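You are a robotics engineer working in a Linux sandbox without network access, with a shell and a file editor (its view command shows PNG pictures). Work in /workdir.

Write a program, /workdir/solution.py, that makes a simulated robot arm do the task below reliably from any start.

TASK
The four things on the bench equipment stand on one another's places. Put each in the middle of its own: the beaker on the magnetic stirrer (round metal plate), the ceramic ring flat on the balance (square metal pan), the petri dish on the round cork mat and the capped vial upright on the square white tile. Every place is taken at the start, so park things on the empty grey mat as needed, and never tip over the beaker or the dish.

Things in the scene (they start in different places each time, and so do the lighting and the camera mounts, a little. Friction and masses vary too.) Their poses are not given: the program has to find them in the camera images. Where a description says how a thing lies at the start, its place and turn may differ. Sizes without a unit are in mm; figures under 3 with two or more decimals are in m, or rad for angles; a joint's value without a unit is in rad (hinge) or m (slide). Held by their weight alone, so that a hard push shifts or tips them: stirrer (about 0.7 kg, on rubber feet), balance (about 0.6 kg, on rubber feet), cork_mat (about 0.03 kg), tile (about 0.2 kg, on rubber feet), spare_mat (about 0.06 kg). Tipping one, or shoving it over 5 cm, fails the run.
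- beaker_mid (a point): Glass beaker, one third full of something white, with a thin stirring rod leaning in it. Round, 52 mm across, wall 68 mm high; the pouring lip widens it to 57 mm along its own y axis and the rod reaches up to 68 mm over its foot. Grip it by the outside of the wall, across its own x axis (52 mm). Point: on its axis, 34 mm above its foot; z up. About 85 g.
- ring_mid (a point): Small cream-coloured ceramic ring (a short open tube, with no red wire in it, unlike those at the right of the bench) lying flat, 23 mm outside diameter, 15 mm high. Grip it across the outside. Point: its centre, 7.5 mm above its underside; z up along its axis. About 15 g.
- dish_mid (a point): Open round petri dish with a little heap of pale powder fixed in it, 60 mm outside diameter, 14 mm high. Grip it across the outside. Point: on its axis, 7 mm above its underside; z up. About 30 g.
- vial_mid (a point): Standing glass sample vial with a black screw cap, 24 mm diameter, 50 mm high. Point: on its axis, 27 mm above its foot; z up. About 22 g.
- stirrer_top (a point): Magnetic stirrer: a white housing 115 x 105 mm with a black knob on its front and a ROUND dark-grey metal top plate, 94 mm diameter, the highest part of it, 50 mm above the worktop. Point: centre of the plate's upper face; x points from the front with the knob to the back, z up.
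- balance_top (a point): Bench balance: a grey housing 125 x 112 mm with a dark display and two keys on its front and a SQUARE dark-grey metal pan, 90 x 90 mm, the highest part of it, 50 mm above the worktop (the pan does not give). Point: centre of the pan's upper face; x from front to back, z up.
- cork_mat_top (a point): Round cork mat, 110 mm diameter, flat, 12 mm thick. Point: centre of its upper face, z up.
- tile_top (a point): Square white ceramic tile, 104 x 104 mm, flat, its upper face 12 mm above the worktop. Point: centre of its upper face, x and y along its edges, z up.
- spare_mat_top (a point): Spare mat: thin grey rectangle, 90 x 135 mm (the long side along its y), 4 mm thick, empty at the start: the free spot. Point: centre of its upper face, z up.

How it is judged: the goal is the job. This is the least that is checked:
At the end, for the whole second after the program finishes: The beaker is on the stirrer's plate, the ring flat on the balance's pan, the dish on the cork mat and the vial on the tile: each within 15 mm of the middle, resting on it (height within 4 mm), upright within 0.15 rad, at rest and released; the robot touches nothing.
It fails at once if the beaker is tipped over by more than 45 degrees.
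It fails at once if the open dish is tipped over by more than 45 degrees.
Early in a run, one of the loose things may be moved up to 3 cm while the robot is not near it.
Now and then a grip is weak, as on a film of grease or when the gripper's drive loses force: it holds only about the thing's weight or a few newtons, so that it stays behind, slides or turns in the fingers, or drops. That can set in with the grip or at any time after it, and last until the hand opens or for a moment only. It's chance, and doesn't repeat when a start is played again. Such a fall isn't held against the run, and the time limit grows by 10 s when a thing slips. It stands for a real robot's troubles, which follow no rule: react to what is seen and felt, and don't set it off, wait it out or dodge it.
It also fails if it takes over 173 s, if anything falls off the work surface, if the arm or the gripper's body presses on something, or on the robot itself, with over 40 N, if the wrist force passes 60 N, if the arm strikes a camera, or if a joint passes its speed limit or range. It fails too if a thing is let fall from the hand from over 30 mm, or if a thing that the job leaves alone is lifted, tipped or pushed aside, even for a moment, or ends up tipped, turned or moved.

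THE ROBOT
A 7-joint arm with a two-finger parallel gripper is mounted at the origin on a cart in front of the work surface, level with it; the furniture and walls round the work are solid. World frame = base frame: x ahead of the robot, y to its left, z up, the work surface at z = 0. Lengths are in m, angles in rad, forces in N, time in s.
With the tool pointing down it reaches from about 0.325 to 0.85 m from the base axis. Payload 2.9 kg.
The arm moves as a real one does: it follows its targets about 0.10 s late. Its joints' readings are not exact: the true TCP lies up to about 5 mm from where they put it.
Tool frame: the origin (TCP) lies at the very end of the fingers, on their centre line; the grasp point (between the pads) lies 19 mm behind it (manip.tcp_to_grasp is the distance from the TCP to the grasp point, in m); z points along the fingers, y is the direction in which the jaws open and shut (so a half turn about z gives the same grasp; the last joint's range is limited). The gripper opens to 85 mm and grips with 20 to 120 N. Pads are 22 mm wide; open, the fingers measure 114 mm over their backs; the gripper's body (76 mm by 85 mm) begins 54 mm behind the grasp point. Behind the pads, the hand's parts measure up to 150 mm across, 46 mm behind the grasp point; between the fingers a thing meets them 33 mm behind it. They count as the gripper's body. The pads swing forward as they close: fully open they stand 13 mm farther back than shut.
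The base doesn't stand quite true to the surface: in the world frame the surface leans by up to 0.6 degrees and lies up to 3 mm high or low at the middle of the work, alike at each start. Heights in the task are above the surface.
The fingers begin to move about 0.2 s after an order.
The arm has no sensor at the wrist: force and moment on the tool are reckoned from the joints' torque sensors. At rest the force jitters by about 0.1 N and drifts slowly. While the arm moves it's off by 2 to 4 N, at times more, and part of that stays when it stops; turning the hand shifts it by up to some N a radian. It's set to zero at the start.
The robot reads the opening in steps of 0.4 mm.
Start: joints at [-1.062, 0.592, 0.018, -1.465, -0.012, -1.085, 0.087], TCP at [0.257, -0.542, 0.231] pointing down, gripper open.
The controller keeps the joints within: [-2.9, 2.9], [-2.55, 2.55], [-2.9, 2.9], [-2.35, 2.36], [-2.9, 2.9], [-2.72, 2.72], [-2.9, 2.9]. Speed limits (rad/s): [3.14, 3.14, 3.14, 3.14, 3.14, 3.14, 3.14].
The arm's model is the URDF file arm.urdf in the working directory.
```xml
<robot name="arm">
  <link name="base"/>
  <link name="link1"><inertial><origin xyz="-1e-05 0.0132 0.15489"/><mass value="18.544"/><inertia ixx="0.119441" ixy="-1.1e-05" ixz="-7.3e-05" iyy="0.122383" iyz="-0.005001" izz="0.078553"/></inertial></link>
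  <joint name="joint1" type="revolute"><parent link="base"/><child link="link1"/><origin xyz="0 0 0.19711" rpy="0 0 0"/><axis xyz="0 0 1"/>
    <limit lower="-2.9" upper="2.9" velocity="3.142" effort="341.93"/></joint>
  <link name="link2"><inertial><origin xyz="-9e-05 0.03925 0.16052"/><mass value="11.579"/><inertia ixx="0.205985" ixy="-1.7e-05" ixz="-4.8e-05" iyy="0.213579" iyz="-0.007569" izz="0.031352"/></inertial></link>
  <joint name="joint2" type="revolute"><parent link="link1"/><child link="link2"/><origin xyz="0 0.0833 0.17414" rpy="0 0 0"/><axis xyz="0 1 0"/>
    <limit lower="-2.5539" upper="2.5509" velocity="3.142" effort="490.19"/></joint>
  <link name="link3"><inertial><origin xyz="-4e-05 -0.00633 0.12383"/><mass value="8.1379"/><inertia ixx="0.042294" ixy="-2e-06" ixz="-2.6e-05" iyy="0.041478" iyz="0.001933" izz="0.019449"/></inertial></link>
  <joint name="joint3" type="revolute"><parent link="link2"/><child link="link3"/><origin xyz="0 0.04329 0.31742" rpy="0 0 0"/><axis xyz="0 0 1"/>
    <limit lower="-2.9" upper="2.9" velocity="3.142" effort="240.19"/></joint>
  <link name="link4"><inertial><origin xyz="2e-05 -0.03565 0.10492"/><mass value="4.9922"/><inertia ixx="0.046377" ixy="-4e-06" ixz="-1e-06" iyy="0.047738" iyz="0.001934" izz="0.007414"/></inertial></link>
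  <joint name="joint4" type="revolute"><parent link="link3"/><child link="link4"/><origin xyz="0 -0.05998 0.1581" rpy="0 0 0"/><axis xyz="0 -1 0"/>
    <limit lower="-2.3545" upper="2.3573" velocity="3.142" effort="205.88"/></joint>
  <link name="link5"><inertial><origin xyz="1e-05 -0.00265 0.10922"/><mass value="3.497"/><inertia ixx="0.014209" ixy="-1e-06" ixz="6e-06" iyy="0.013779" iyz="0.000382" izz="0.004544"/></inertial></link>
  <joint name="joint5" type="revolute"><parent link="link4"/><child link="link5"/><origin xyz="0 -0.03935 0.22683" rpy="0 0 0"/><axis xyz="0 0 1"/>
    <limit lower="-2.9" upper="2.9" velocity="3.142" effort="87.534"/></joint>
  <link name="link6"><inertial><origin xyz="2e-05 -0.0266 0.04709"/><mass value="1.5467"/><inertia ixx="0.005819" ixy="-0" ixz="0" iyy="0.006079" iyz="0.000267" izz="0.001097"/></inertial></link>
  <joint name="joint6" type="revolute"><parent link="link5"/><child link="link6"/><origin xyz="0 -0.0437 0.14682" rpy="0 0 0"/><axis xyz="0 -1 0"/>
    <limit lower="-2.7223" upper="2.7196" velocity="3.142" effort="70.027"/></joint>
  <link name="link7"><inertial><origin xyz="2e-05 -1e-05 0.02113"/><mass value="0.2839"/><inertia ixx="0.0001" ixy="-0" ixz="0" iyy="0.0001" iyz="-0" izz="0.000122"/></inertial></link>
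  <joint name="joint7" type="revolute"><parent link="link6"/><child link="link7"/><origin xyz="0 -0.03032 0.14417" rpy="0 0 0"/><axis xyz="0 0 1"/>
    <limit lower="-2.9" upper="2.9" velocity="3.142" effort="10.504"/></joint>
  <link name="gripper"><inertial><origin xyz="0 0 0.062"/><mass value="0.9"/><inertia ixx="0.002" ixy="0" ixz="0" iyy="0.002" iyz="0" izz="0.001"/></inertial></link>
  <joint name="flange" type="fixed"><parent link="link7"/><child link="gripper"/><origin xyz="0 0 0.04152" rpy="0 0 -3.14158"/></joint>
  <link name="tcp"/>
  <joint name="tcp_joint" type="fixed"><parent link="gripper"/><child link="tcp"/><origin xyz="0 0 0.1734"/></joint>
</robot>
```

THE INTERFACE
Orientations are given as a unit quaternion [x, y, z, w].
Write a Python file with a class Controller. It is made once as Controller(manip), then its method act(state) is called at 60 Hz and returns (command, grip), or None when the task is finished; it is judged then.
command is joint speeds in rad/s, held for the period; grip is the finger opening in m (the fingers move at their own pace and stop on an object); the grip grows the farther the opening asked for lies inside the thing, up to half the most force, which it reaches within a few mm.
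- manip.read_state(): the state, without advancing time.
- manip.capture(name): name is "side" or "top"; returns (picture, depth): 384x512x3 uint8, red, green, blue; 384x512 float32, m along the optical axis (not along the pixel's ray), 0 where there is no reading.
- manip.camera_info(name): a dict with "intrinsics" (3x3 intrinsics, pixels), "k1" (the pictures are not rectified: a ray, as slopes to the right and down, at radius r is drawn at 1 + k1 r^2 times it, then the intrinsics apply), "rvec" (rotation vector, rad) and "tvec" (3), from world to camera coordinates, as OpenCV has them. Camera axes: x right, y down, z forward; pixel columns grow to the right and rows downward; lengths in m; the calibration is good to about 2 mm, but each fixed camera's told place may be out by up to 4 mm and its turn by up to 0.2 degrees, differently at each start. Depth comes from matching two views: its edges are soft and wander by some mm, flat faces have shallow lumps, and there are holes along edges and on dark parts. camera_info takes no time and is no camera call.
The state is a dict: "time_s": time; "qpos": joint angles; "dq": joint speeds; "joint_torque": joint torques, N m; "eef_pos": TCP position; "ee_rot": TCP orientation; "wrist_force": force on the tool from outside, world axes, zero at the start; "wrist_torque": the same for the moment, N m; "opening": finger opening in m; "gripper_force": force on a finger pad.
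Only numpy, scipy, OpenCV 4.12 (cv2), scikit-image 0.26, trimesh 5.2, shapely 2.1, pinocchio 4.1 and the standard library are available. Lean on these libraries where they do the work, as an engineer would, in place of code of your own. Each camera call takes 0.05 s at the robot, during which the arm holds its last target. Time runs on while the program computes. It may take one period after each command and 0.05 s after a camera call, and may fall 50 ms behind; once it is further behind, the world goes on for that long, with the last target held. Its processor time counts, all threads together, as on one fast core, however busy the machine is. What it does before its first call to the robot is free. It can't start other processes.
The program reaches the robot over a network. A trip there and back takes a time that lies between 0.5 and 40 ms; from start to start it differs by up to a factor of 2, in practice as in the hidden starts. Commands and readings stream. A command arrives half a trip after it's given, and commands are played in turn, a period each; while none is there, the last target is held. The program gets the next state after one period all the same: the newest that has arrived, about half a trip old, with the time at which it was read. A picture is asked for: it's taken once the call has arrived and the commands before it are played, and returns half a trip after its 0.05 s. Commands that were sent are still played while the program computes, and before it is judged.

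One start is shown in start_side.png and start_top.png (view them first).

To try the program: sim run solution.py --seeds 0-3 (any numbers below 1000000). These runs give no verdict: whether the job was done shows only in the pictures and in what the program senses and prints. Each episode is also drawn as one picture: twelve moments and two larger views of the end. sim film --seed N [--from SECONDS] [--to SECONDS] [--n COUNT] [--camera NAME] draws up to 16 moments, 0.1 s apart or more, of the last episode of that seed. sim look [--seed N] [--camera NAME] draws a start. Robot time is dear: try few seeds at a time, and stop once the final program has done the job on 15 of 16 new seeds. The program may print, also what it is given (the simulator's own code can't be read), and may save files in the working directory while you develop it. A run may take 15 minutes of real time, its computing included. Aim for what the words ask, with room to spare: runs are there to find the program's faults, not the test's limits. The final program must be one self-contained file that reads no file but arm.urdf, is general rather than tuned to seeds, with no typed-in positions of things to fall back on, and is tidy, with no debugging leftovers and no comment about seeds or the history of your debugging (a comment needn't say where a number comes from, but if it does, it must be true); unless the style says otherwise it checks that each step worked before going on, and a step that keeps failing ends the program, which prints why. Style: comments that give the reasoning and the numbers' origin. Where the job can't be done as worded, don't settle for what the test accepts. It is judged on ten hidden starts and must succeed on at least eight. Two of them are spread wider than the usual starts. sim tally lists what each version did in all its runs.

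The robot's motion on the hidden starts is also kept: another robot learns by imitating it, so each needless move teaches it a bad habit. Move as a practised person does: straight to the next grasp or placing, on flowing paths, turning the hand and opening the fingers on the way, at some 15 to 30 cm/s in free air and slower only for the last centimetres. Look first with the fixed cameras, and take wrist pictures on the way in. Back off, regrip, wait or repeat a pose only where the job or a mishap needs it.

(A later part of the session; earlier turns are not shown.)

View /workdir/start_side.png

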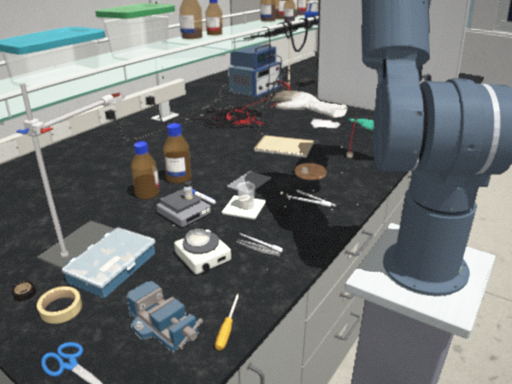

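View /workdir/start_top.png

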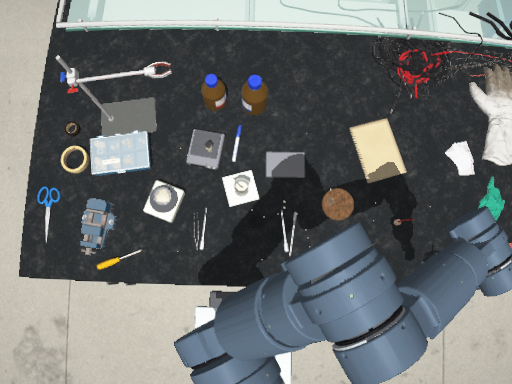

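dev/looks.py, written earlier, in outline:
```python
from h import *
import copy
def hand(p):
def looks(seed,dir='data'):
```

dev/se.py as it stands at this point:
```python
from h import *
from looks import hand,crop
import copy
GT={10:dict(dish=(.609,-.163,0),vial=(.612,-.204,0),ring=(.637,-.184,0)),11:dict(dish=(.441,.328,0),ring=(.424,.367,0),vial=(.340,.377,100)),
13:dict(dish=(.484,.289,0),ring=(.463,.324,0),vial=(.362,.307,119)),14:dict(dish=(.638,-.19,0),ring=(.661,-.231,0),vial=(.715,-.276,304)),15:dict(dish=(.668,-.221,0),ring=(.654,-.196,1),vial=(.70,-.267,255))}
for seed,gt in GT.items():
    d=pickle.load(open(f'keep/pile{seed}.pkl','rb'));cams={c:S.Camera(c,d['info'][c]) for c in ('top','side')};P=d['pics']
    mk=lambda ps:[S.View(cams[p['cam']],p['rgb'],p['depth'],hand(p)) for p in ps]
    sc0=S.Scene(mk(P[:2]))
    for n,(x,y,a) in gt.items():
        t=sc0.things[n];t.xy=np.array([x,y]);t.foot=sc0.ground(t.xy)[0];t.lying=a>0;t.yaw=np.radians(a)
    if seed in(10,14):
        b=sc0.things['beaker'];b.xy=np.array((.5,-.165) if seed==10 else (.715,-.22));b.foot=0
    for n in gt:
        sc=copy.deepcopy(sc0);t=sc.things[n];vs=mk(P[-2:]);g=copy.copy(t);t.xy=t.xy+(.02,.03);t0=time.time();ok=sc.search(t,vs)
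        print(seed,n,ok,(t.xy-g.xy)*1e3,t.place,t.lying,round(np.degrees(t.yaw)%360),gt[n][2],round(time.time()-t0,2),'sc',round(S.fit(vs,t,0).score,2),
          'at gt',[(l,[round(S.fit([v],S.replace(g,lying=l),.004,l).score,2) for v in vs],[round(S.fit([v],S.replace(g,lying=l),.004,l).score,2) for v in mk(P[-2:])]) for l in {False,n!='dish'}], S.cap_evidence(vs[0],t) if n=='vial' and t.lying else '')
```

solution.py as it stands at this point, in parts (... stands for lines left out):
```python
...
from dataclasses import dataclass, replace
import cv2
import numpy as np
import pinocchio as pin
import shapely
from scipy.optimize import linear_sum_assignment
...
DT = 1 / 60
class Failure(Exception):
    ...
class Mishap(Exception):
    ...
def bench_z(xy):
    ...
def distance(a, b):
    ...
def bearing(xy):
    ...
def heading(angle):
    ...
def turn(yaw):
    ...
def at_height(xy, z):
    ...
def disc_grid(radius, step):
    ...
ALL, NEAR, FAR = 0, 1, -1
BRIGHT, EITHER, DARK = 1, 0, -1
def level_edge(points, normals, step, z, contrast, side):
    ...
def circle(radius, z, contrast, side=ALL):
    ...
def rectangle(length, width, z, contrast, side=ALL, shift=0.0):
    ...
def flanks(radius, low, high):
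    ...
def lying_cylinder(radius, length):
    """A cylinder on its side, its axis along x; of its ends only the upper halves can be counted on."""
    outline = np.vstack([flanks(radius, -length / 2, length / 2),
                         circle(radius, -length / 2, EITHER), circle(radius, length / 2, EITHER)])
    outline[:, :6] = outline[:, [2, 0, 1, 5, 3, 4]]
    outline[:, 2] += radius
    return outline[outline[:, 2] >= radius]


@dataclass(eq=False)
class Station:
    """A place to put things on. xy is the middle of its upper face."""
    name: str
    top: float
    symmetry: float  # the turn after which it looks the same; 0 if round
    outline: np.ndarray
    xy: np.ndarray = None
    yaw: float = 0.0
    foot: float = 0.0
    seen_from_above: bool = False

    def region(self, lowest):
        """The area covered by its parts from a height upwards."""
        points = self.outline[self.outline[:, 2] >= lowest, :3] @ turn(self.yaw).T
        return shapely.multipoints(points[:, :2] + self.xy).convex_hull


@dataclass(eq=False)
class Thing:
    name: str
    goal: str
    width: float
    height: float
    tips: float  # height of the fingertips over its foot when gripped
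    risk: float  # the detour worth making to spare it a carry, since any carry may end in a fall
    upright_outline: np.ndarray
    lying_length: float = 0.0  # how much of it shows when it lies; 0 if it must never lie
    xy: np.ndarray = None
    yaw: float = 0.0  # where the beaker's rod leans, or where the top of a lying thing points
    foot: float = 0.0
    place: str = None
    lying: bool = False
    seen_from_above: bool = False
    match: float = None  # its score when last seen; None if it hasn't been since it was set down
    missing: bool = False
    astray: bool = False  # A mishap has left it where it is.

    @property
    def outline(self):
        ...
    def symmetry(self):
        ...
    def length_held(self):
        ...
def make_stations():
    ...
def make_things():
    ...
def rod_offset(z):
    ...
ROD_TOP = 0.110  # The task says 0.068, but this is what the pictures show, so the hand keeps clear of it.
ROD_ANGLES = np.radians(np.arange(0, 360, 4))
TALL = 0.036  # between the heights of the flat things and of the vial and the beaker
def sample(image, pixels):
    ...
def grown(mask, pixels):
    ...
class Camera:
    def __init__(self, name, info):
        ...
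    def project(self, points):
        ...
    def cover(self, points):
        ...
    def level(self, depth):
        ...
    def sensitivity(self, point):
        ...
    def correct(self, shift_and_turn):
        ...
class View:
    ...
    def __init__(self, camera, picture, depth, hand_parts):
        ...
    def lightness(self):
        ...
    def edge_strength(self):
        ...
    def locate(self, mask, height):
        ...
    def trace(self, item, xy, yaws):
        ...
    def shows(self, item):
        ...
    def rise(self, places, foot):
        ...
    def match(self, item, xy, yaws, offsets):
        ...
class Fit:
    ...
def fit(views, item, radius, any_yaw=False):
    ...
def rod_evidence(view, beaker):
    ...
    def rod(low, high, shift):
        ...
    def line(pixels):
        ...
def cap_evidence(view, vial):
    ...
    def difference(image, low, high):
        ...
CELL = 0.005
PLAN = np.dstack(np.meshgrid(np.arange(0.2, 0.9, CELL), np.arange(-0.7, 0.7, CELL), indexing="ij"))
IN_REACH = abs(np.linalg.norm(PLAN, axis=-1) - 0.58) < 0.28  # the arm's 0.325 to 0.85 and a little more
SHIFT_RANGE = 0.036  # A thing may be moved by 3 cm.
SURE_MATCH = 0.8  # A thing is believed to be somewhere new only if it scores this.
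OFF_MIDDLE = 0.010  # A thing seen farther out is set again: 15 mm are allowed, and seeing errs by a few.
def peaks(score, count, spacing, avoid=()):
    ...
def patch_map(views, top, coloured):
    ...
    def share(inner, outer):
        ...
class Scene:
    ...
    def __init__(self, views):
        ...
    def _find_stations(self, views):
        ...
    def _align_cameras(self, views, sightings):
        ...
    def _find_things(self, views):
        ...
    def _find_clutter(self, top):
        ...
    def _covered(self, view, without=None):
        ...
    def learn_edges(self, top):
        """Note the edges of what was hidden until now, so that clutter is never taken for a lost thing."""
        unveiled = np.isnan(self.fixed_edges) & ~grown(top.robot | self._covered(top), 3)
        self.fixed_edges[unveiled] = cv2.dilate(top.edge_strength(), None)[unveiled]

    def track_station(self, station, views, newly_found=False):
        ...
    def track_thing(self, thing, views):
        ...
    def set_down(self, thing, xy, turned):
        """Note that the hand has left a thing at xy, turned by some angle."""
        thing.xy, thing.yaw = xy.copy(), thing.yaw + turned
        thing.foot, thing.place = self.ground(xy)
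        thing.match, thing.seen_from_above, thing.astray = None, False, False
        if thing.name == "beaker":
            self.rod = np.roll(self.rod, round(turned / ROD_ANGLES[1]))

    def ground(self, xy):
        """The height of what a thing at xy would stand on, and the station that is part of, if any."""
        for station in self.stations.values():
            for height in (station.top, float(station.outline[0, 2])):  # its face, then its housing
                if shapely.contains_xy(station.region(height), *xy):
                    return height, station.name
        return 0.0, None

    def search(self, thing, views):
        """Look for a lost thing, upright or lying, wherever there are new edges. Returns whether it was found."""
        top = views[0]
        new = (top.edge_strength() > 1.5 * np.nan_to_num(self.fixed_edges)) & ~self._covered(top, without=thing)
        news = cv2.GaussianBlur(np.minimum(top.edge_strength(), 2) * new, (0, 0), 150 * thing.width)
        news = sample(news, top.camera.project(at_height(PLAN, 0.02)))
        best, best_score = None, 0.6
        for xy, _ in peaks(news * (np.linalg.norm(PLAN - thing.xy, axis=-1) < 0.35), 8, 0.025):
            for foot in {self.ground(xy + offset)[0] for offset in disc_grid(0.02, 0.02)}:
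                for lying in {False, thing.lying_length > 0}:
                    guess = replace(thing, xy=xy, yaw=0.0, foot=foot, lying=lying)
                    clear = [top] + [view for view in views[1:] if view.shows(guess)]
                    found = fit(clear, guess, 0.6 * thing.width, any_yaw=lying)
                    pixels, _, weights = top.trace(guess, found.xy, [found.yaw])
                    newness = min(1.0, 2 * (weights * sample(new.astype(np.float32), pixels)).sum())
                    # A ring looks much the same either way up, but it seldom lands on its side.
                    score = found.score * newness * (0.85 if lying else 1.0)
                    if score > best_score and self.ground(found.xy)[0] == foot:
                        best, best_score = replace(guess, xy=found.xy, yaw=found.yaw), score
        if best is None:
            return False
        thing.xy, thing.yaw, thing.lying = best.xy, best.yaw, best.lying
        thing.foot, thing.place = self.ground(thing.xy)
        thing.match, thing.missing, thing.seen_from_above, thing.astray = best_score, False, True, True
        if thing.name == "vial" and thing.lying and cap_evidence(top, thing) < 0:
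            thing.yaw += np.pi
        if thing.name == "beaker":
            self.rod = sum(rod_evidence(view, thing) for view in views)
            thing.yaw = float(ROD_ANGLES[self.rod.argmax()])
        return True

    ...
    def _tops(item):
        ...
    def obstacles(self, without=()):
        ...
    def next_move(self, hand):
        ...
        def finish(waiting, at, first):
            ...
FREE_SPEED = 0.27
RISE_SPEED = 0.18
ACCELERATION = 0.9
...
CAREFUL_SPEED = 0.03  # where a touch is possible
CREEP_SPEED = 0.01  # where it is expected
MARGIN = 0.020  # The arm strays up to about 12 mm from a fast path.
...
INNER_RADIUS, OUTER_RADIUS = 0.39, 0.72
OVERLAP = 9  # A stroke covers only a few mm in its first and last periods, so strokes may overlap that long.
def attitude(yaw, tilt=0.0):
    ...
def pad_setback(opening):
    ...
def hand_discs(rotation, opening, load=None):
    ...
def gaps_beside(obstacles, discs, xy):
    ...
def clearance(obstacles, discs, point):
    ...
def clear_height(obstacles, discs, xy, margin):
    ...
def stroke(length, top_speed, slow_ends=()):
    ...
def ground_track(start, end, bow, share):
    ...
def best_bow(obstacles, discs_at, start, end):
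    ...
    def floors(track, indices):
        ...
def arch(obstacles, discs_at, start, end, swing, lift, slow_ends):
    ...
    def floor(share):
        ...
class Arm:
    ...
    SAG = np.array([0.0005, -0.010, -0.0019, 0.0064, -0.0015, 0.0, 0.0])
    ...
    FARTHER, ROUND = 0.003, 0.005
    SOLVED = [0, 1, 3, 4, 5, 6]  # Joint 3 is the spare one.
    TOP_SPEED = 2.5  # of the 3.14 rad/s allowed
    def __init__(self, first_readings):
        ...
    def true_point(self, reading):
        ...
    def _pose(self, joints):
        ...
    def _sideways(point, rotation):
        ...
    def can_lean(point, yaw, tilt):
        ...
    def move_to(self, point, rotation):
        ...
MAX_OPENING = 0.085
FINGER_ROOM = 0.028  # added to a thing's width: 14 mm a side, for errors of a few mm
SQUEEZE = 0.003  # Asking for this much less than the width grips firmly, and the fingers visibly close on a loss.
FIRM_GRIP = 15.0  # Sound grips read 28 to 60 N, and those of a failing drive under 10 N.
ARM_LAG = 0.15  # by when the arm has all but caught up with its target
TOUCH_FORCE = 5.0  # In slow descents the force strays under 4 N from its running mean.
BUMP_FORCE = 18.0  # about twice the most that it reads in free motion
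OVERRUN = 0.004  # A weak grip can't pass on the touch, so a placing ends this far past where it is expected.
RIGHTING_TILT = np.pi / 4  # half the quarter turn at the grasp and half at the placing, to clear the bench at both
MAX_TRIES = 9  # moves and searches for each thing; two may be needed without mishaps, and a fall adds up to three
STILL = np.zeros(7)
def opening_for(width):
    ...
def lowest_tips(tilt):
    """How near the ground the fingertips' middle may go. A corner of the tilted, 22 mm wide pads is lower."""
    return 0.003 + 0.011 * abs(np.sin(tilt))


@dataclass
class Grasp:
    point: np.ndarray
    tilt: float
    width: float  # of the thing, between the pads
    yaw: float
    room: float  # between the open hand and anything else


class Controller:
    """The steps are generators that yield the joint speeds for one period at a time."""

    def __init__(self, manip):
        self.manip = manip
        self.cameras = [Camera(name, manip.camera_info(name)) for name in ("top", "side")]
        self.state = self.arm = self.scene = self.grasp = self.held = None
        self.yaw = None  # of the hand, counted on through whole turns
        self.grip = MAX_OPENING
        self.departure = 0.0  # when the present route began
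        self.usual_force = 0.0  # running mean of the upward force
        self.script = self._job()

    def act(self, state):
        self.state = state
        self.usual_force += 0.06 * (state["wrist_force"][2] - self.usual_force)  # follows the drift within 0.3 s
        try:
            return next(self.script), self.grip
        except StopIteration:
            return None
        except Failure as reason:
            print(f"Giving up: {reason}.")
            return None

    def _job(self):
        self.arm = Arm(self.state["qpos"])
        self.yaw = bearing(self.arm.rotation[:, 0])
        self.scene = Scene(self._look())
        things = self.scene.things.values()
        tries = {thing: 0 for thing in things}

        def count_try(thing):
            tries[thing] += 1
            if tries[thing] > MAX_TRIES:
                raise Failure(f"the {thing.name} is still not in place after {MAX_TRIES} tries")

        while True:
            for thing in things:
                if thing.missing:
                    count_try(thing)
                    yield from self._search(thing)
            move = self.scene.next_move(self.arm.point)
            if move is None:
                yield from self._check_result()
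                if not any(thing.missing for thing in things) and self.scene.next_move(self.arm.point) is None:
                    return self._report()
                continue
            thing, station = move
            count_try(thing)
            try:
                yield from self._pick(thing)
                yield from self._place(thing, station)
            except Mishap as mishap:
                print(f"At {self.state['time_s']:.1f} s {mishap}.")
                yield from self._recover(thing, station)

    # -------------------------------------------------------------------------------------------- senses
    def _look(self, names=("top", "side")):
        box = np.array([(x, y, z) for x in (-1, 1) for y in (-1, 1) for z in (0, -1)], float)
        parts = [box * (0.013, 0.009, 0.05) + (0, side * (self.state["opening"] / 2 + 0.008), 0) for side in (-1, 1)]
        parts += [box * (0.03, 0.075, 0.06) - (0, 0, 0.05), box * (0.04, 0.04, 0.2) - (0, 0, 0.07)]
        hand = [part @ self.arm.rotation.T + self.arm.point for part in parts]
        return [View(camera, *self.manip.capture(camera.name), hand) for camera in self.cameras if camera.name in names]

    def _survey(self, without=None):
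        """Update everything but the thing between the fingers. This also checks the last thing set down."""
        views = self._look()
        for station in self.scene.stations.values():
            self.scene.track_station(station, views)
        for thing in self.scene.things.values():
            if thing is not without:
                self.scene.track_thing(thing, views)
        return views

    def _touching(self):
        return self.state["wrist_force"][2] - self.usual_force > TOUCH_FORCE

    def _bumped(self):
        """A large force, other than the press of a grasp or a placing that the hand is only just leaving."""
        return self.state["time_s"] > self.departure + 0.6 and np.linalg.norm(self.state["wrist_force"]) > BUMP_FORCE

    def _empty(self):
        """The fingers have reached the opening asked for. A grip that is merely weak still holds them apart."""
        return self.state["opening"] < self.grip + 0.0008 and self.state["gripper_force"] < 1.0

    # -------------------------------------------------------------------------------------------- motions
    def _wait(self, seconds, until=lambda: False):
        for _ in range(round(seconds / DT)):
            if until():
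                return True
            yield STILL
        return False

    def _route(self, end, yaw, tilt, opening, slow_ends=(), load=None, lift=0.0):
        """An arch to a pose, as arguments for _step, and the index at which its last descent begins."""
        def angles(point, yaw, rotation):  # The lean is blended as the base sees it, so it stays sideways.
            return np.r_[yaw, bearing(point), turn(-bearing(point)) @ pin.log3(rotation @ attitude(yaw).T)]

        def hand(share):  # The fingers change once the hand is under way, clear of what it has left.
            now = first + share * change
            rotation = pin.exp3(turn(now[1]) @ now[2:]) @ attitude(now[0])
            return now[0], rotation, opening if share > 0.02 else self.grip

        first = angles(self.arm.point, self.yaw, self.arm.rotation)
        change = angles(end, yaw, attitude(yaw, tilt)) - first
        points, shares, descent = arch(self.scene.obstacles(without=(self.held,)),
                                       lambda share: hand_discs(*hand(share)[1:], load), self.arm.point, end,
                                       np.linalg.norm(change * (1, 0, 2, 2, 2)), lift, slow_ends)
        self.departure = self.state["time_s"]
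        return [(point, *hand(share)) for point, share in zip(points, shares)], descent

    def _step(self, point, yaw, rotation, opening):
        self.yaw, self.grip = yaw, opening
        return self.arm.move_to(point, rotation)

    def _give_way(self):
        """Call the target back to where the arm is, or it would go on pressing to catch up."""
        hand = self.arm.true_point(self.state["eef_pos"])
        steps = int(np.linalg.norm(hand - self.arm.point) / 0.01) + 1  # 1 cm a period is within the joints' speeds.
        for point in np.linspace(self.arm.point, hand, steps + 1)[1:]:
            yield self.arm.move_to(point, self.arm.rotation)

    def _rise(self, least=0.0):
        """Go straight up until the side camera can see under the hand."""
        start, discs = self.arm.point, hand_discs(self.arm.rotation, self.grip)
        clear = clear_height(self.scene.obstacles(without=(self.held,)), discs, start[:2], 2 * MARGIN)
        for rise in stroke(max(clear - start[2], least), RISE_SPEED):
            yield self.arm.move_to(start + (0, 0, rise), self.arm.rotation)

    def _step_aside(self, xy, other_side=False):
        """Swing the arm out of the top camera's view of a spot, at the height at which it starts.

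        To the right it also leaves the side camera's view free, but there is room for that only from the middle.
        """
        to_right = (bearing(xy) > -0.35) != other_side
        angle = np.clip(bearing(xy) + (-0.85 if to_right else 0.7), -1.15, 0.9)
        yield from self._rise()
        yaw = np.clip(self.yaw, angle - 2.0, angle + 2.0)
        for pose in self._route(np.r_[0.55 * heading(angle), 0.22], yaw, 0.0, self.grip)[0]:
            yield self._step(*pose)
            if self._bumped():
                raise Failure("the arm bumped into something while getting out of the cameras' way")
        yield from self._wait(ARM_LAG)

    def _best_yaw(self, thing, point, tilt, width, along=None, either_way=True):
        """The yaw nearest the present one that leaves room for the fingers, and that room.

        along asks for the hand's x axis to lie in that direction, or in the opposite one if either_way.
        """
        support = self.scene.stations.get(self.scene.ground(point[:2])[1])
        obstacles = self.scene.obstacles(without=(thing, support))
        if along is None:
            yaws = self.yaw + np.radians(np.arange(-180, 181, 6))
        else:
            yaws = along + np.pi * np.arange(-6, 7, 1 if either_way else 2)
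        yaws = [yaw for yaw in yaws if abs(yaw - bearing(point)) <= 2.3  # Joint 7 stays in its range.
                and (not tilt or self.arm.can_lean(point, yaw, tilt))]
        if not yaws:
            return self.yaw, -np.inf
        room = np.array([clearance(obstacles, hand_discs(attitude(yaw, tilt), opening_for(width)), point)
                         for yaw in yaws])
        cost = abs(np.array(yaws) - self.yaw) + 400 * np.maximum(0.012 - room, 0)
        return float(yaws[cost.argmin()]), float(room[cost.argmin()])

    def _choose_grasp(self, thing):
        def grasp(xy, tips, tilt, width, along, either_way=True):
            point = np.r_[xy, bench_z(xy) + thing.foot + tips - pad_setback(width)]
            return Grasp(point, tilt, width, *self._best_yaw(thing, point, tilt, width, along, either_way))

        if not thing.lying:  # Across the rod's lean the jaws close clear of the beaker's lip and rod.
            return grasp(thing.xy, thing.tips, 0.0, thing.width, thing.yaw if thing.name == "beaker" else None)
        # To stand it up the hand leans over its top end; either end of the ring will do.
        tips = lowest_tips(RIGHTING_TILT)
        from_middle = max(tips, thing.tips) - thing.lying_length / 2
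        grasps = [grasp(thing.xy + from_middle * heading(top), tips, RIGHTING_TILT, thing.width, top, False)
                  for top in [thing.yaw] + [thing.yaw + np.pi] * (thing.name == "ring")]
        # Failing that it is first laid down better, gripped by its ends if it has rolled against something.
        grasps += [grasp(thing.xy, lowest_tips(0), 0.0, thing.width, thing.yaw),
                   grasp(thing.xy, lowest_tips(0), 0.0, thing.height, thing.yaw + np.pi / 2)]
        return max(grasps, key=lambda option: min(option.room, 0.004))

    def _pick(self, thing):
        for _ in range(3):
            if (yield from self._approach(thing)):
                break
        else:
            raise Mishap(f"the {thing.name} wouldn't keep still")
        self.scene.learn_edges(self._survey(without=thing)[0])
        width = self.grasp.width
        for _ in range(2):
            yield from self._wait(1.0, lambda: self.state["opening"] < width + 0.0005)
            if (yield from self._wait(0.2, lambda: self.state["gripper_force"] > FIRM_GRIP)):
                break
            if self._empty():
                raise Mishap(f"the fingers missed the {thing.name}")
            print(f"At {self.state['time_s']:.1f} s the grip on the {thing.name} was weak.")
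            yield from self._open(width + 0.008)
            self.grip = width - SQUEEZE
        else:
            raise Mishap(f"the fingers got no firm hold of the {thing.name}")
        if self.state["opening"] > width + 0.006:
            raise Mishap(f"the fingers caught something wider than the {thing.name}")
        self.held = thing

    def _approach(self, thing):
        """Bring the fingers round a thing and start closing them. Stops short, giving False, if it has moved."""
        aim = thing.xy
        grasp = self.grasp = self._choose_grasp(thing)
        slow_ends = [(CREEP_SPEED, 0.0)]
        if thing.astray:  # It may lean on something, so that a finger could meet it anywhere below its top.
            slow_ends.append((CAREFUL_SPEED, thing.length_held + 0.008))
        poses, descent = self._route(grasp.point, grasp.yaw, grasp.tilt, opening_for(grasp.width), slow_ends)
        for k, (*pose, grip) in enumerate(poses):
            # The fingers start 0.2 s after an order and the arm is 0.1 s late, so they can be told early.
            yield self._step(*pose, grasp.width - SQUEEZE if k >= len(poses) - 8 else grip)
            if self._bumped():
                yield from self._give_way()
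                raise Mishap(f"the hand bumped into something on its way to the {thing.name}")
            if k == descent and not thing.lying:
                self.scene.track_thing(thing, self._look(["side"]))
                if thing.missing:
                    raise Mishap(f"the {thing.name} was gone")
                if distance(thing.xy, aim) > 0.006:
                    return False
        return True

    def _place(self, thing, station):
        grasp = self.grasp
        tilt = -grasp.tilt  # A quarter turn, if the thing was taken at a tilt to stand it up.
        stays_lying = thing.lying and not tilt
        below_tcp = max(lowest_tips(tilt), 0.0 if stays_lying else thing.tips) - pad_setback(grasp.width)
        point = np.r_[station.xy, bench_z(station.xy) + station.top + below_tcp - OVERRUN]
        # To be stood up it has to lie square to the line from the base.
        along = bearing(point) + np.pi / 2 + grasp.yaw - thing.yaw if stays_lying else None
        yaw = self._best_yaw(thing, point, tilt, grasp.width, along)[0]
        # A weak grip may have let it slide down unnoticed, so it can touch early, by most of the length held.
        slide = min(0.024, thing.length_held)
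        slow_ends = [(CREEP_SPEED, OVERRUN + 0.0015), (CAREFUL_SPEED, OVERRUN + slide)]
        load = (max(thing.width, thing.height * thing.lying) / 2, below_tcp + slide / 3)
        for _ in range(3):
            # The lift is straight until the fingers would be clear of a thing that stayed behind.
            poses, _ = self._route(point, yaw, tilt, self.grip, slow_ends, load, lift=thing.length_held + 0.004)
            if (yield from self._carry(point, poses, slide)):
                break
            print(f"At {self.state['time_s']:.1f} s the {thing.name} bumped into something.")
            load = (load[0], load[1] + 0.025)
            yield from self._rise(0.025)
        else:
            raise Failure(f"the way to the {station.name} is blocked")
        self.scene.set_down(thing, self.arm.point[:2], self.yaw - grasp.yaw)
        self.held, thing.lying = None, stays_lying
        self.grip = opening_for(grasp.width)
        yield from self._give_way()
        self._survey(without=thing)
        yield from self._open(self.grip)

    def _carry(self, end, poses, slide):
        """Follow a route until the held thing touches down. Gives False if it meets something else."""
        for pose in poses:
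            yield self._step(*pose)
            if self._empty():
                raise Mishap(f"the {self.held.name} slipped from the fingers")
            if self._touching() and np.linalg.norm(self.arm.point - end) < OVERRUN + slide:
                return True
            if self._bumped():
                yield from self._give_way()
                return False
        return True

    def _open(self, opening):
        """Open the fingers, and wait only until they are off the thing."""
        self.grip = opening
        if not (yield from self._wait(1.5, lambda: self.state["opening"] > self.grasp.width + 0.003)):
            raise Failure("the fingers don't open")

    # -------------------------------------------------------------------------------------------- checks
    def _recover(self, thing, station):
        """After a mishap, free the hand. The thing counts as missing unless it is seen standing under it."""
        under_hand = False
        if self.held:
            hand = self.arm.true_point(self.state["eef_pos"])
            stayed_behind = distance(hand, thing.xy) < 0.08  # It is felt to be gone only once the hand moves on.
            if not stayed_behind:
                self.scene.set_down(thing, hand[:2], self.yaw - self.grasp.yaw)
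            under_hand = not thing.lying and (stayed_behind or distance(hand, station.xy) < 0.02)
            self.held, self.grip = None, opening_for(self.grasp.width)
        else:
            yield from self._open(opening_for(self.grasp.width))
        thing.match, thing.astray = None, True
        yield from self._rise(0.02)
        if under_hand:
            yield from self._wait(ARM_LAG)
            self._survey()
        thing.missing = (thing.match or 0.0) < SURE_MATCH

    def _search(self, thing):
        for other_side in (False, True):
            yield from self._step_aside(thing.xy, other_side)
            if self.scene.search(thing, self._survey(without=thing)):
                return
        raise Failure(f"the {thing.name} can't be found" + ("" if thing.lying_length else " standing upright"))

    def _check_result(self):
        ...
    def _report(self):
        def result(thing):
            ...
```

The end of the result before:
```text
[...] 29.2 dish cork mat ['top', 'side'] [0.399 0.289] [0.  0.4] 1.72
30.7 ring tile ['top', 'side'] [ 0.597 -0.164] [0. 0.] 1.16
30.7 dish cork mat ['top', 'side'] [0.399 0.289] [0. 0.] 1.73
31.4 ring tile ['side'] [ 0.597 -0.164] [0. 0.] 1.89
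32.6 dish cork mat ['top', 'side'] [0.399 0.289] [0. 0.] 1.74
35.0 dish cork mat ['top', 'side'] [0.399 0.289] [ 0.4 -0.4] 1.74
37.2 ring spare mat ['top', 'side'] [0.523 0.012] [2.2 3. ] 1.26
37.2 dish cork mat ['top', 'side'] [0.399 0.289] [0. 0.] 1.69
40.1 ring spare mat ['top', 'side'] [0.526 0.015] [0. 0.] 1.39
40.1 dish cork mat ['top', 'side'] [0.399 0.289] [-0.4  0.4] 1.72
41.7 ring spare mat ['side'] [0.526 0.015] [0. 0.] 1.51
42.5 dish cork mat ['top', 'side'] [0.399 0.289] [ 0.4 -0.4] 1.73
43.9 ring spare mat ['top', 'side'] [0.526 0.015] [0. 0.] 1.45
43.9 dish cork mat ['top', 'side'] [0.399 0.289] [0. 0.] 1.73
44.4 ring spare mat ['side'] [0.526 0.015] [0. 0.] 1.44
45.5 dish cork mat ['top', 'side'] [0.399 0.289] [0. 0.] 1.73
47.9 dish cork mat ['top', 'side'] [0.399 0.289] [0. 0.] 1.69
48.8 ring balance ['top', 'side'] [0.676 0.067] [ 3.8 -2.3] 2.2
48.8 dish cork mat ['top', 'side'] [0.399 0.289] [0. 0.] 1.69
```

```bash
cd /workdir/dev; cat > st.py <<'E'
# replay logged surveys; pretend in turn that each thing seen from above is lost
from looks import *
import copy,collections
from multiprocessing import Pool
def one(a):
    dir,seed=a;out=[];rng=np.random.default_rng(seed);k=0
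    for sc,p,vs,d in looks(seed,dir):
        if not p['things'] or len(vs)<2: continue
        for n,(xy,foot,place,yaw) in p['things'].items():
            t=sc.things[n];t.xy,t.foot,t.place,t.yaw=xy,foot,place,yaw
        for n,t in sc.things.items():
            if S.distance(t.xy,p['point'])>.08 and vs[0].shows(t):
                sc.track_thing(t,vs)
                px,_,w=vs[0].trace(t,t.xy,[0]);u,v=px[0].round().astype(int).T
                if vs[0].robot[v,u].any() or t.missing: continue
                s2=copy.deepcopy(sc);g=s2.things[n];g.xy=g.xy+rng.uniform(0,.12)*S.heading(rng.uniform(0,7));g.missing=True
                t0=time.time();ok=s2.search(g,vs);e=S.distance(g.xy,t.xy)
                res='none' if not ok else 'far' if e>.008 else 'lying' if g.lying else 'ok'
                out.append((res,seed,round(p['t']),n,t.place,round(t.match,2),g.place,round(e*1e3),g.lying,round(g.match or 0,2),round(time.time()-t0,2)))
        k+=1
        if k%2 or EVERY: sc.learn_edges(vs[0])
    return out
EVERY=len(sys.argv)>1
if __name__=='__main__':
    R=sum(Pool(4).map(one,[('keep',i) for i in range(10)]+[('data',i) for i in (24,25,107)]),[])
    print(sorted(collections.Counter((r[3],r[0]) for r in R).items()),max(r[-1] for r in R),np.percentile([r[-2] for r in R if r[0]=='ok'],[0,2,10,50]))
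    print(*[r for r in R if r[0]!='ok'][:70],sep='\n')
E
nproc; time python3 st.py
```

```text
4
[(('beaker', 'far'), 1), (('beaker', 'none'), 2), (('beaker', 'ok'), 110), (('dish', 'none'), 3), (('dish', 'ok'), 66), (('ring', 'ok'), 77), (('vial', 'far'), 1), (('vial', 'ok'), 97)] 0.51 [0.71 0.79 1.17 1.68]
('none', 5, 9, 'dish', 'spare mat', 0.8, 'spare mat', 78, False, 0.8, 0.16)
('far', 6, 4, 'vial', 'stirrer', 1.58, None, 256, False, 0.87, 0.5)
('none', 6, 7, 'beaker', 'tile', 0.38, 'tile', 118, False, 0.38, 0.11)
('far', 6, 10, 'beaker', 'tile', 0.43, 'tile', 25, False, 0.78, 0.12)
('none', 6, 16, 'beaker', 'tile', 0.32, 'tile', 6, False, 0.32, 0.11)
('none', 8, 8, 'dish', 'spare mat', 0.94, 'spare mat', 53, False, 0.94, 0.21)
('none', 107, 9, 'dish', 'spare mat', 0.58, 'spare mat', 20, False, 0.58, 0.15)

real	0m30.000s
user	1m35.887s
sys	0m0.764s
```

```bash
cd /workdir && python3 - <<'E'
s=open('solution.py').read()
def rep(a,b,n=1):
    global s
    assert s.count(a)==n,(a,s.count(a))
    s=s.replace(a,b)
a=s.index("    def search(self, thing, views):");b=s.index("        if best is None:\n            return False")
s=s[:a]+'''    def search(self, thing, views):
        """Look for a lost thing, upright or lying, wherever there are new edges. Returns whether it was found."""
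        def likelihood(xy):  # Only what can lie can roll far. Where a grasp found nothing, the edges mislead.
            nearness = 1 / (1 + (np.linalg.norm(xy - thing.xy, axis=-1) / (0.4 if thing.lying_length else 0.2)) ** 2)
            return nearness * 0.4 ** sum(np.linalg.norm(xy - spot, axis=-1) < 0.03 for spot in thing.missed_at)

        top = views[0]
        new = (top.edge_strength() > 1.5 * np.nan_to_num(self.fixed_edges)) & ~self._covered(top, without=thing)
        news = cv2.GaussianBlur(np.minimum(top.edge_strength(), 2) * new, (0, 0), 150 * thing.width)
        news = sample(news, top.camera.project(at_height(PLAN, 0.02))) * likelihood(PLAN)
        best, best_score = None, 0.25
        for xy in [thing.xy] + [xy for xy, _ in peaks(news, 8, 0.6 * thing.width + 0.01)]:
            for foot in {self.ground(xy + offset)[0] for offset in disc_grid(0.02, 0.02)}:
                for lying in {False, thing.lying_length > 0}:
                    guess = replace(thing, xy=xy, yaw=0.0, foot=foot, lying=lying)
                    clear = [top] + [view for view in views[1:] if view.shows(guess)]
                    found = fit(clear, guess, 0.6 * thing.width, any_yaw=lying)
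                    pixels, _, weights = top.trace(guess, found.xy, [found.yaw])
                    newness = min(1.0, 2 * (weights * sample(new.astype(np.float32), pixels)).sum())
                    # A ring looks much the same either way up, but it seldom lands on its side.
                    score = found.score * newness * likelihood(found.xy) * (0.85 if lying else 1.0)
                    if score > best_score and self.ground(found.xy)[0] == foot:
                        best, best_score = replace(guess, xy=found.xy, yaw=found.yaw), score
'''+s[b:]
rep('''    astray: bool = False  # A mishap has left it where it is.
''','''    astray: bool = False  # A mishap has left it where it is.
    missed_at: tuple = ()  # where the fingers have closed on nothing
''')
open('solution.py','w').write(s)
E
cd dev; python3 - <<'E'
s=open('st.py').read()
s=s.replace("                out.append((res,","""                s3=copy.deepcopy(sc);h=s3.things[n];h.xy=h.xy+.03;h.missing=True;h.missed_at=(t.xy,)*9;o=s3.search(h,vs)
                out.append(('FP' if o and S.distance(h.xy,t.xy)>.05 else 'tn',seed,round(p['t']),n,t.place,0,h.place,round(S.distance(h.xy,t.xy)*1e3),h.lying,round(h.match or 0,2),0))
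                out.append((res,""")
s=s.replace("if r[0]!='ok'][:70]","if r[0] not in ('ok','tn') and (r[0]!='FP' or r[-2]>.45)][:70]")
open('st.py','w').write(s)
E
python3 st.py every; python3 se.py | cut -c1-70
```

```text
[(('beaker', 'far'), 3), (('beaker', 'ok'), 110), (('beaker', 'tn'), 113), (('dish', 'FP'), 7), (('dish', 'ok'), 69), (('dish', 'tn'), 62), (('ring', 'FP'), 59), (('ring', 'ok'), 77), (('ring', 'tn'), 18), (('vial', 'FP'), 42), (('vial', 'far'), 1), (('vial', 'ok'), 97), (('vial', 'tn'), 56)] 1.36 [0.56  0.721 1.052 1.56 ]
('FP', 0, 20, 'ring', 'balance', 0, None, 164, True, np.float64(0.56), 0)
('FP', 0, 20, 'vial', 'tile', 0, None, 147, True, np.float64(0.55), 0)
('FP', 0, 27, 'ring', 'balance', 0, None, 227, True, np.float64(0.48), 0)
('FP', 0, 30, 'ring', 'balance', 0, None, 155, True, np.float64(0.52), 0)
('FP', 0, 30, 'vial', 'tile', 0, None, 160, True, np.float64(0.47), 0)
('FP', 0, 37, 'ring', 'balance', 0, None, 219, False, np.float64(0.55), 0)
('FP', 0, 38, 'ring', 'balance', 0, None, 167, False, np.float64(0.54), 0)
('FP', 1, 4, 'ring', 'tile', 0, None, 555, False, np.float64(0.88), 0)
('FP', 1, 7, 'ring', 'tile', 0, 'cork mat', 247, True, np.float64(0.59), 0)
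('FP', 1, 22, 'ring', 'balance', 0, 'tile', 244, False, np.float64(0.88), 0)
('FP', 1, 26, 'ring', 'balance', 0, 'tile', 244, False, np.float64(0.93), 0)
('FP', 1, 28, 'ring', 'balance', 0, 'tile', 243, False, np.float64(0.93), 0)
('FP', 1, 32, 'ring', 'balance', 0, 'tile', 244, False, np.float64(0.92), 0)
('FP', 1, 33, 'ring', 'balance', 0, 'tile', 243, False, np.float64(0.92), 0)
('FP', 2, 7, 'vial', 'stirrer', 0, 'cork mat', 206, True, np.float64(0.67), 0)
('FP', 2, 21, 'ring', 'spare mat', 0, 'balance', 241, True, np.float64(0.5), 0)
('FP', 2, 23, 'ring', 'spare mat', 0, 'balance', 250, True, np.float64(0.46), 0)
('FP', 2, 26, 'vial', 'tile', 0, 'cork mat', 275, True, np.float64(0.5), 0)
('FP', 2, 29, 'vial', 'tile', 0, 'stirrer', 202, True, np.float64(0.5), 0)
('FP', 2, 35, 'vial', 'tile', 0, None, 204, True, np.float64(0.47), 0)
('FP', 3, 3, 'vial', 'stirrer', 0, 'tile', 191, True, np.float64(0.62), 0)
('FP', 3, 9, 'ring', 'spare mat', 0, 'tile', 216, False, np.float64(0.67), 0)
('FP', 3, 9, 'vial', 'stirrer', 0, 'tile', 200, True, np.float64(0.6), 0)
('FP', 3, 13, 'ring', 'spare mat', 0, 'tile', 214, False, np.float64(0.74), 0)
('FP', 3, 13, 'vial', 'stirrer', 0, 'tile', 191, True, np.float64(0.62), 0)
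('FP', 3, 19, 'vial', 'stirrer', 0, 'tile', 192, True, np.float64(0.62), 0)
('FP', 3, 29, 'vial', 'spare mat', 0, 'tile', 230, True, np.float64(0.46), 0)
('FP', 4, 11, 'dish', 'balance', 0, 'balance', 51, False, np.float64(0.48), 0)
('FP', 4, 36, 'ring', 'balance', 0, 'tile', 219, False, np.float64(0.5), 0)
('FP', 4, 40, 'ring', 'balance', 0, 'tile', 219, False, np.float64(0.47), 0)
('FP', 5, 3, 'ring', 'tile', 0, 'cork mat', 189, False, np.float64(0.58), 0)
('FP', 5, 6, 'vial', 'balance', 0, 'stirrer', 266, True, np.float64(0.52), 0)
('FP', 5, 13, 'ring', 'tile', 0, 'cork mat', 214, False, np.float64(0.51), 0)
('far', 6, 4, 'vial', 'stirrer', 1.58, 'stirrer', 19, True, np.float64(0.84), 1.36)
('far', 6, 7, 'beaker', 'tile', 0.38, 'tile', 21, False, np.float64(0.37), 0.31)
('far', 6, 10, 'beaker', 'tile', 0.43, 'tile', 25, False, np.float64(0.76), 0.35)
('far', 6, 16, 'beaker', 'tile', 0.32, 'tile', 21, False, np.float64(0.43), 0.32)
('FP', 6, 19, 'ring', 'balance', 0, 'tile', 173, True, np.float64(0.49), 0)
('FP', 7, 4, 'vial', 'stirrer', 0, 'cork mat', 201, True, np.float64(0.63), 0)
('FP', 7, 16, 'ring', 'balance', 0, 'tile', 315, False, np.float64(0.48), 0)
('FP', 7, 19, 'ring', 'balance', 0, 'cork mat', 196, True, np.float64(0.72), 0)
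('FP', 8, 3, 'vial', 'balance', 0, 'cork mat', 219, True, np.float64(0.65), 0)
('FP', 8, 12, 'vial', 'balance', 0, 'cork mat', 205, True, np.float64(0.49), 0)
('FP', 8, 18, 'ring', 'tile', 0, None, 191, False, np.float64(0.77), 0)
('FP', 8, 29, 'ring', 'spare mat', 0, None, 187, False, np.float64(0.8), 0)
('FP', 8, 35, 'vial', 'tile', 0, None, 221, True, np.float64(0.46), 0)
('FP', 9, 12, 'vial', 'balance', 0, 'tile', 262, True, np.float64(0.52), 0)
('FP', 9, 15, 'ring', 'spare mat', 0, 'balance', 441, False, np.float64(0.68), 0)
('FP', 9, 20, 'ring', 'spare mat', 0, 'balance', 452, True, np.float64(0.47), 0)
('FP', 9, 20, 'vial', 'balance', 0, 'tile', 205, True, np.float64(0.55), 0)
('FP', 9, 30, 'vial', 'tile', 0, 'stirrer', 282, True, np.float64(0.51), 0)
('FP', 24, 19, 'ring', 'cork mat', 0, 'stirrer', 270, True, np.float64(0.47), 0)
('FP', 24, 30, 'ring', 'balance', 0, 'stirrer', 267, True, np.float64(0.5), 0)
('FP', 24, 33, 'ring', 'balance', 0, 'stirrer', 266, True, np.float64(0.57), 0)
('FP', 24, 34, 'ring', 'balance', 0, 'stirrer', 266, True, np.float64(0.57), 0)
('FP', 25, 5, 'ring', 'cork mat', 0, 'stirrer', 185, True, np.float64(0.72), 0)
('FP', 25, 33, 'ring', 'balance', 0, 'stirrer', 184, False, np.float64(0.48), 0)
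('FP', 107, 6, 'ring', 'tile', 0, 'stirrer', 268, False, np.float64(0.54), 0)
('FP', 107, 9, 'ring', 'tile', 0, 'balance', 194, False, np.float64(0.53), 0)
('FP', 107, 22, 'ring', 'tile', 0, 'balance', 194, False, np.float64(0.54), 0)
10 dish True [ 3.8 -4.4] spare mat False 0 0 0.19 sc 1.05 at gt [(Fals
10 vial True [ 1.4 -1. ] spare mat False 0 0 0.44 sc 1.08 at gt [(Fals
10 ring True [-176.7    5. ] None True 157 0 0.33 sc 0.91 at gt [(Fals
11 dish True [0.4 0.4] spare mat False 0 0 0.19 sc 1.23 at gt [(False,
11 ring True [1.6 0.4] spare mat False 0 0 0.33 sc 1.34 at gt [(False,
11 vial True [ 1.6 -1.6] None True 95 100 0.32 sc 1.77 at gt [(False, 
13 dish True [ 2.  -0.4] spare mat False 0 0 0.17 sc 1.03 at gt [(Fals
13 ring True [-0.4  1.4] spare mat False 0 0 0.33 sc 1.31 at gt [(Fals
13 vial True [0.4 0.1] None True 116 119 0.28 sc 1.99 at gt [(False, [
14 dish True [ 0.5 -2.3] spare mat False 0 0 0.17 sc 1.19 at gt [(Fals
14 ring True [ 1. -1.] spare mat False 0 0 0.27 sc 1.24 at gt [(False,
14 vial True [-0.4  0.6] None True 305 304 0.24 sc 1.49 at gt [(False,
15 dish True [-2.7  8.3] spare mat False 0 0 0.19 sc 0.85 at gt [(Fals
15 ring True [-1.2  4.6] spare mat False 0 1 0.35 sc 1.07 at gt [(Fals
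15 vial True [ -3.4 -10. ] spare mat True 243 255 0.46 sc 1.2 at gt [(
```

```bash
cd /workdir && python3 - <<'E'
s=open('solution.py').read()
def rep(a,b,n=1):
    global s
    assert s.count(a)==n,(a,s.count(a))
    s=s.replace(a,b)
a=s.index("        def likelihood(xy):");b=s.index("        top = views[0]\n        new =")
s=s[:a]+'''        def likelihood(xy):
            """It is seldom far off unless it can roll, or where a grasp found nothing, and never in another thing."""
            def away_from(spot):
                return np.linalg.norm(xy - spot, axis=-1)

            return (np.all([away_from(other.xy) > 0.4 * (other.width + thing.width) for other in others], axis=0)
                    * 0.4 ** sum(away_from(spot) < 0.03 for spot in thing.missed_at)
                    / (1 + (away_from(thing.xy) / (0.4 if thing.lying_length else 0.2)) ** 2))

        others = [other for other in self.things.values() if other is not thing and not other.missing]
'''+s[b:]
rep("        best, best_score = None, 0.25\n","        best, best_score = None, 0.6 if thing.lying_length else 0.3  # Small outlines match more readily by chance.\n")
rep('''        unveiled = np.isnan(self.fixed_edges) & ~grown(top.robot | self._covered(top), 3)
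        self.fixed_edges[unveiled] = cv2.dilate(top.edge_strength(), None)[unveiled]
''','''        if not any(thing.missing for thing in self.things.values()):
            unveiled = np.isnan(self.fixed_edges) & ~grown(top.robot | self._covered(top), 3)
            self.fixed_edges[unveiled] = cv2.dilate(top.edge_strength(), None)[unveiled]
''')
rep('''        yield from self._give_way()
        self._survey(without=thing)
''','''        yield from self._give_way()
        self.scene.learn_edges(self._survey(without=thing)[0])
''')
rep('''            if self._empty():
                raise Mishap(f"the fingers missed''','''            if self._empty():
                thing.missed_at += (thing.xy,)
                raise Mishap(f"the fingers missed''')
rep("thing.match, thing.seen_from_above, thing.astray = None, False, False\n","thing.match, thing.seen_from_above, thing.astray, thing.missed_at = None, False, False, ()\n")
a=s.index("    def _recover(self");b=s.index("    def _search(self")
s=s[:a]+'''    def _recover(self, thing, station):
        """After a mishap, free the hand. The thing counts as missing unless it is seen standing under it."""
        proof = None  # the match needed for that; None if it can't be there
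        if self.held:
            hand = self.arm.true_point(self.state["eef_pos"])
            if distance(hand, thing.xy) < 0.08:  # A thing that stays behind is missed only once the hand moves on.
                proof = 0.6 * min(thing.match or SURE_MATCH, SURE_MATCH)  # It should look much as it did.
            else:
                self.scene.set_down(thing, hand[:2], self.yaw - self.grasp.yaw)
                proof = SURE_MATCH if distance(hand, station.xy) < 0.02 else None
            self.held, self.grip = None, opening_for(self.grasp.width)
        else:
            yield from self._open(opening_for(self.grasp.width))
        thing.match, thing.astray = None, True
        yield from self._rise(0.02)
        if proof and not thing.lying:
            yield from self._wait(ARM_LAG)
            self._survey()
        thing.missing = thing.match is None or thing.match < proof

'''+s[b:]
open('solution.py','w').write(s)
E
awk 'length>120{print FNR": "length}' solution.py; cd dev;  python3 st.py every; python3 se.py | cut -c1-70
```

```text
[(('beaker', 'far'), 3), (('beaker', 'ok'), 110), (('beaker', 'tn'), 113), (('dish', 'FP'), 3), (('dish', 'ok'), 69), (('dish', 'tn'), 66), (('ring', 'FP'), 10), (('ring', 'ok'), 77), (('ring', 'tn'), 67), (('vial', 'FP'), 6), (('vial', 'far'), 1), (('vial', 'ok'), 97), (('vial', 'tn'), 92)] 1.38 [0.56  0.721 1.052 1.56 ]
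('FP', 1, 4, 'ring', 'tile', 0, None, 555, False, np.float64(0.88), 0)
('FP', 2, 7, 'vial', 'stirrer', 0, 'cork mat', 206, True, np.float64(0.67), 0)
('FP', 3, 3, 'vial', 'stirrer', 0, 'tile', 191, True, np.float64(0.62), 0)
('FP', 3, 9, 'ring', 'spare mat', 0, 'tile', 216, False, np.float64(0.67), 0)
('FP', 3, 9, 'vial', 'stirrer', 0, 'tile', 200, True, np.float64(0.6), 0)
('FP', 3, 13, 'ring', 'spare mat', 0, 'tile', 214, False, np.float64(0.74), 0)
('FP', 3, 13, 'vial', 'stirrer', 0, 'tile', 191, True, np.float64(0.62), 0)
('FP', 3, 19, 'vial', 'stirrer', 0, 'tile', 192, True, np.float64(0.62), 0)
('FP', 4, 11, 'dish', 'balance', 0, 'balance', 51, False, np.float64(0.48), 0)
('far', 6, 4, 'vial', 'stirrer', 1.58, 'stirrer', 19, True, np.float64(0.84), 1.38)
('far', 6, 7, 'beaker', 'tile', 0.38, 'tile', 21, False, np.float64(0.37), 0.33)
('far', 6, 10, 'beaker', 'tile', 0.43, 'tile', 25, False, np.float64(0.76), 0.38)
('far', 6, 16, 'beaker', 'tile', 0.32, 'tile', 21, False, np.float64(0.43), 0.32)
('FP', 7, 19, 'ring', 'balance', 0, 'cork mat', 196, True, np.float64(0.72), 0)
('FP', 8, 3, 'vial', 'balance', 0, 'cork mat', 219, True, np.float64(0.65), 0)
('FP', 8, 18, 'ring', 'tile', 0, None, 191, False, np.float64(0.77), 0)
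('FP', 8, 29, 'ring', 'spare mat', 0, None, 187, False, np.float64(0.8), 0)
('FP', 25, 5, 'ring', 'cork mat', 0, 'stirrer', 168, True, np.float64(0.72), 0)
('FP', 107, 9, 'ring', 'tile', 0, 'balance', 210, False, np.float64(0.77), 0)
('FP', 107, 18, 'ring', 'tile', 0, 'balance', 212, True, np.float64(0.69), 0)
('FP', 107, 22, 'ring', 'tile', 0, 'balance', 210, False, np.float64(0.77), 0)
10 dish True [-5.4 51.6] spare mat False 0 0 0.18 sc 0.54 at gt [(Fals
10 vial True [ 1.4 -1. ] spare mat False 0 0 0.36 sc 1.08 at gt [(Fals
10 ring True [-176.7    5. ] None True 157 0 0.31 sc 0.91 at gt [(Fals
11 dish True [0.4 0.4] spare mat False 0 0 0.2 sc 1.23 at gt [(False, 
11 ring True [1.6 0.4] spare mat False 0 0 0.32 sc 1.34 at gt [(False,
11 vial True [ 1.6 -1.6] None True 95 100 0.31 sc 1.77 at gt [(False, 
13 dish True [ 2.  -0.4] spare mat False 0 0 0.17 sc 1.03 at gt [(Fals
13 ring True [-0.4  1.4] spare mat False 0 0 0.31 sc 1.31 at gt [(Fals
13 vial True [0.4 0.1] None True 116 119 0.28 sc 1.99 at gt [(False, [
14 dish True [ 0.5 -2.3] spare mat False 0 0 0.16 sc 1.19 at gt [(Fals
14 ring True [ 1. -1.] spare mat False 0 0 0.28 sc 1.24 at gt [(False,
14 vial True [-0.4  0.6] None True 305 304 0.27 sc 1.49 at gt [(False,
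15 dish True [15.2  2.8] spare mat False 0 0 0.18 sc 0.58 at gt [(Fals
15 ring True [-1.2  4.6] spare mat False 0 1 0.33 sc 1.07 at gt [(Fals
15 vial True [ -3.4 -10. ] spare mat True 243 255 0.41 sc 1.2 at gt [(
```

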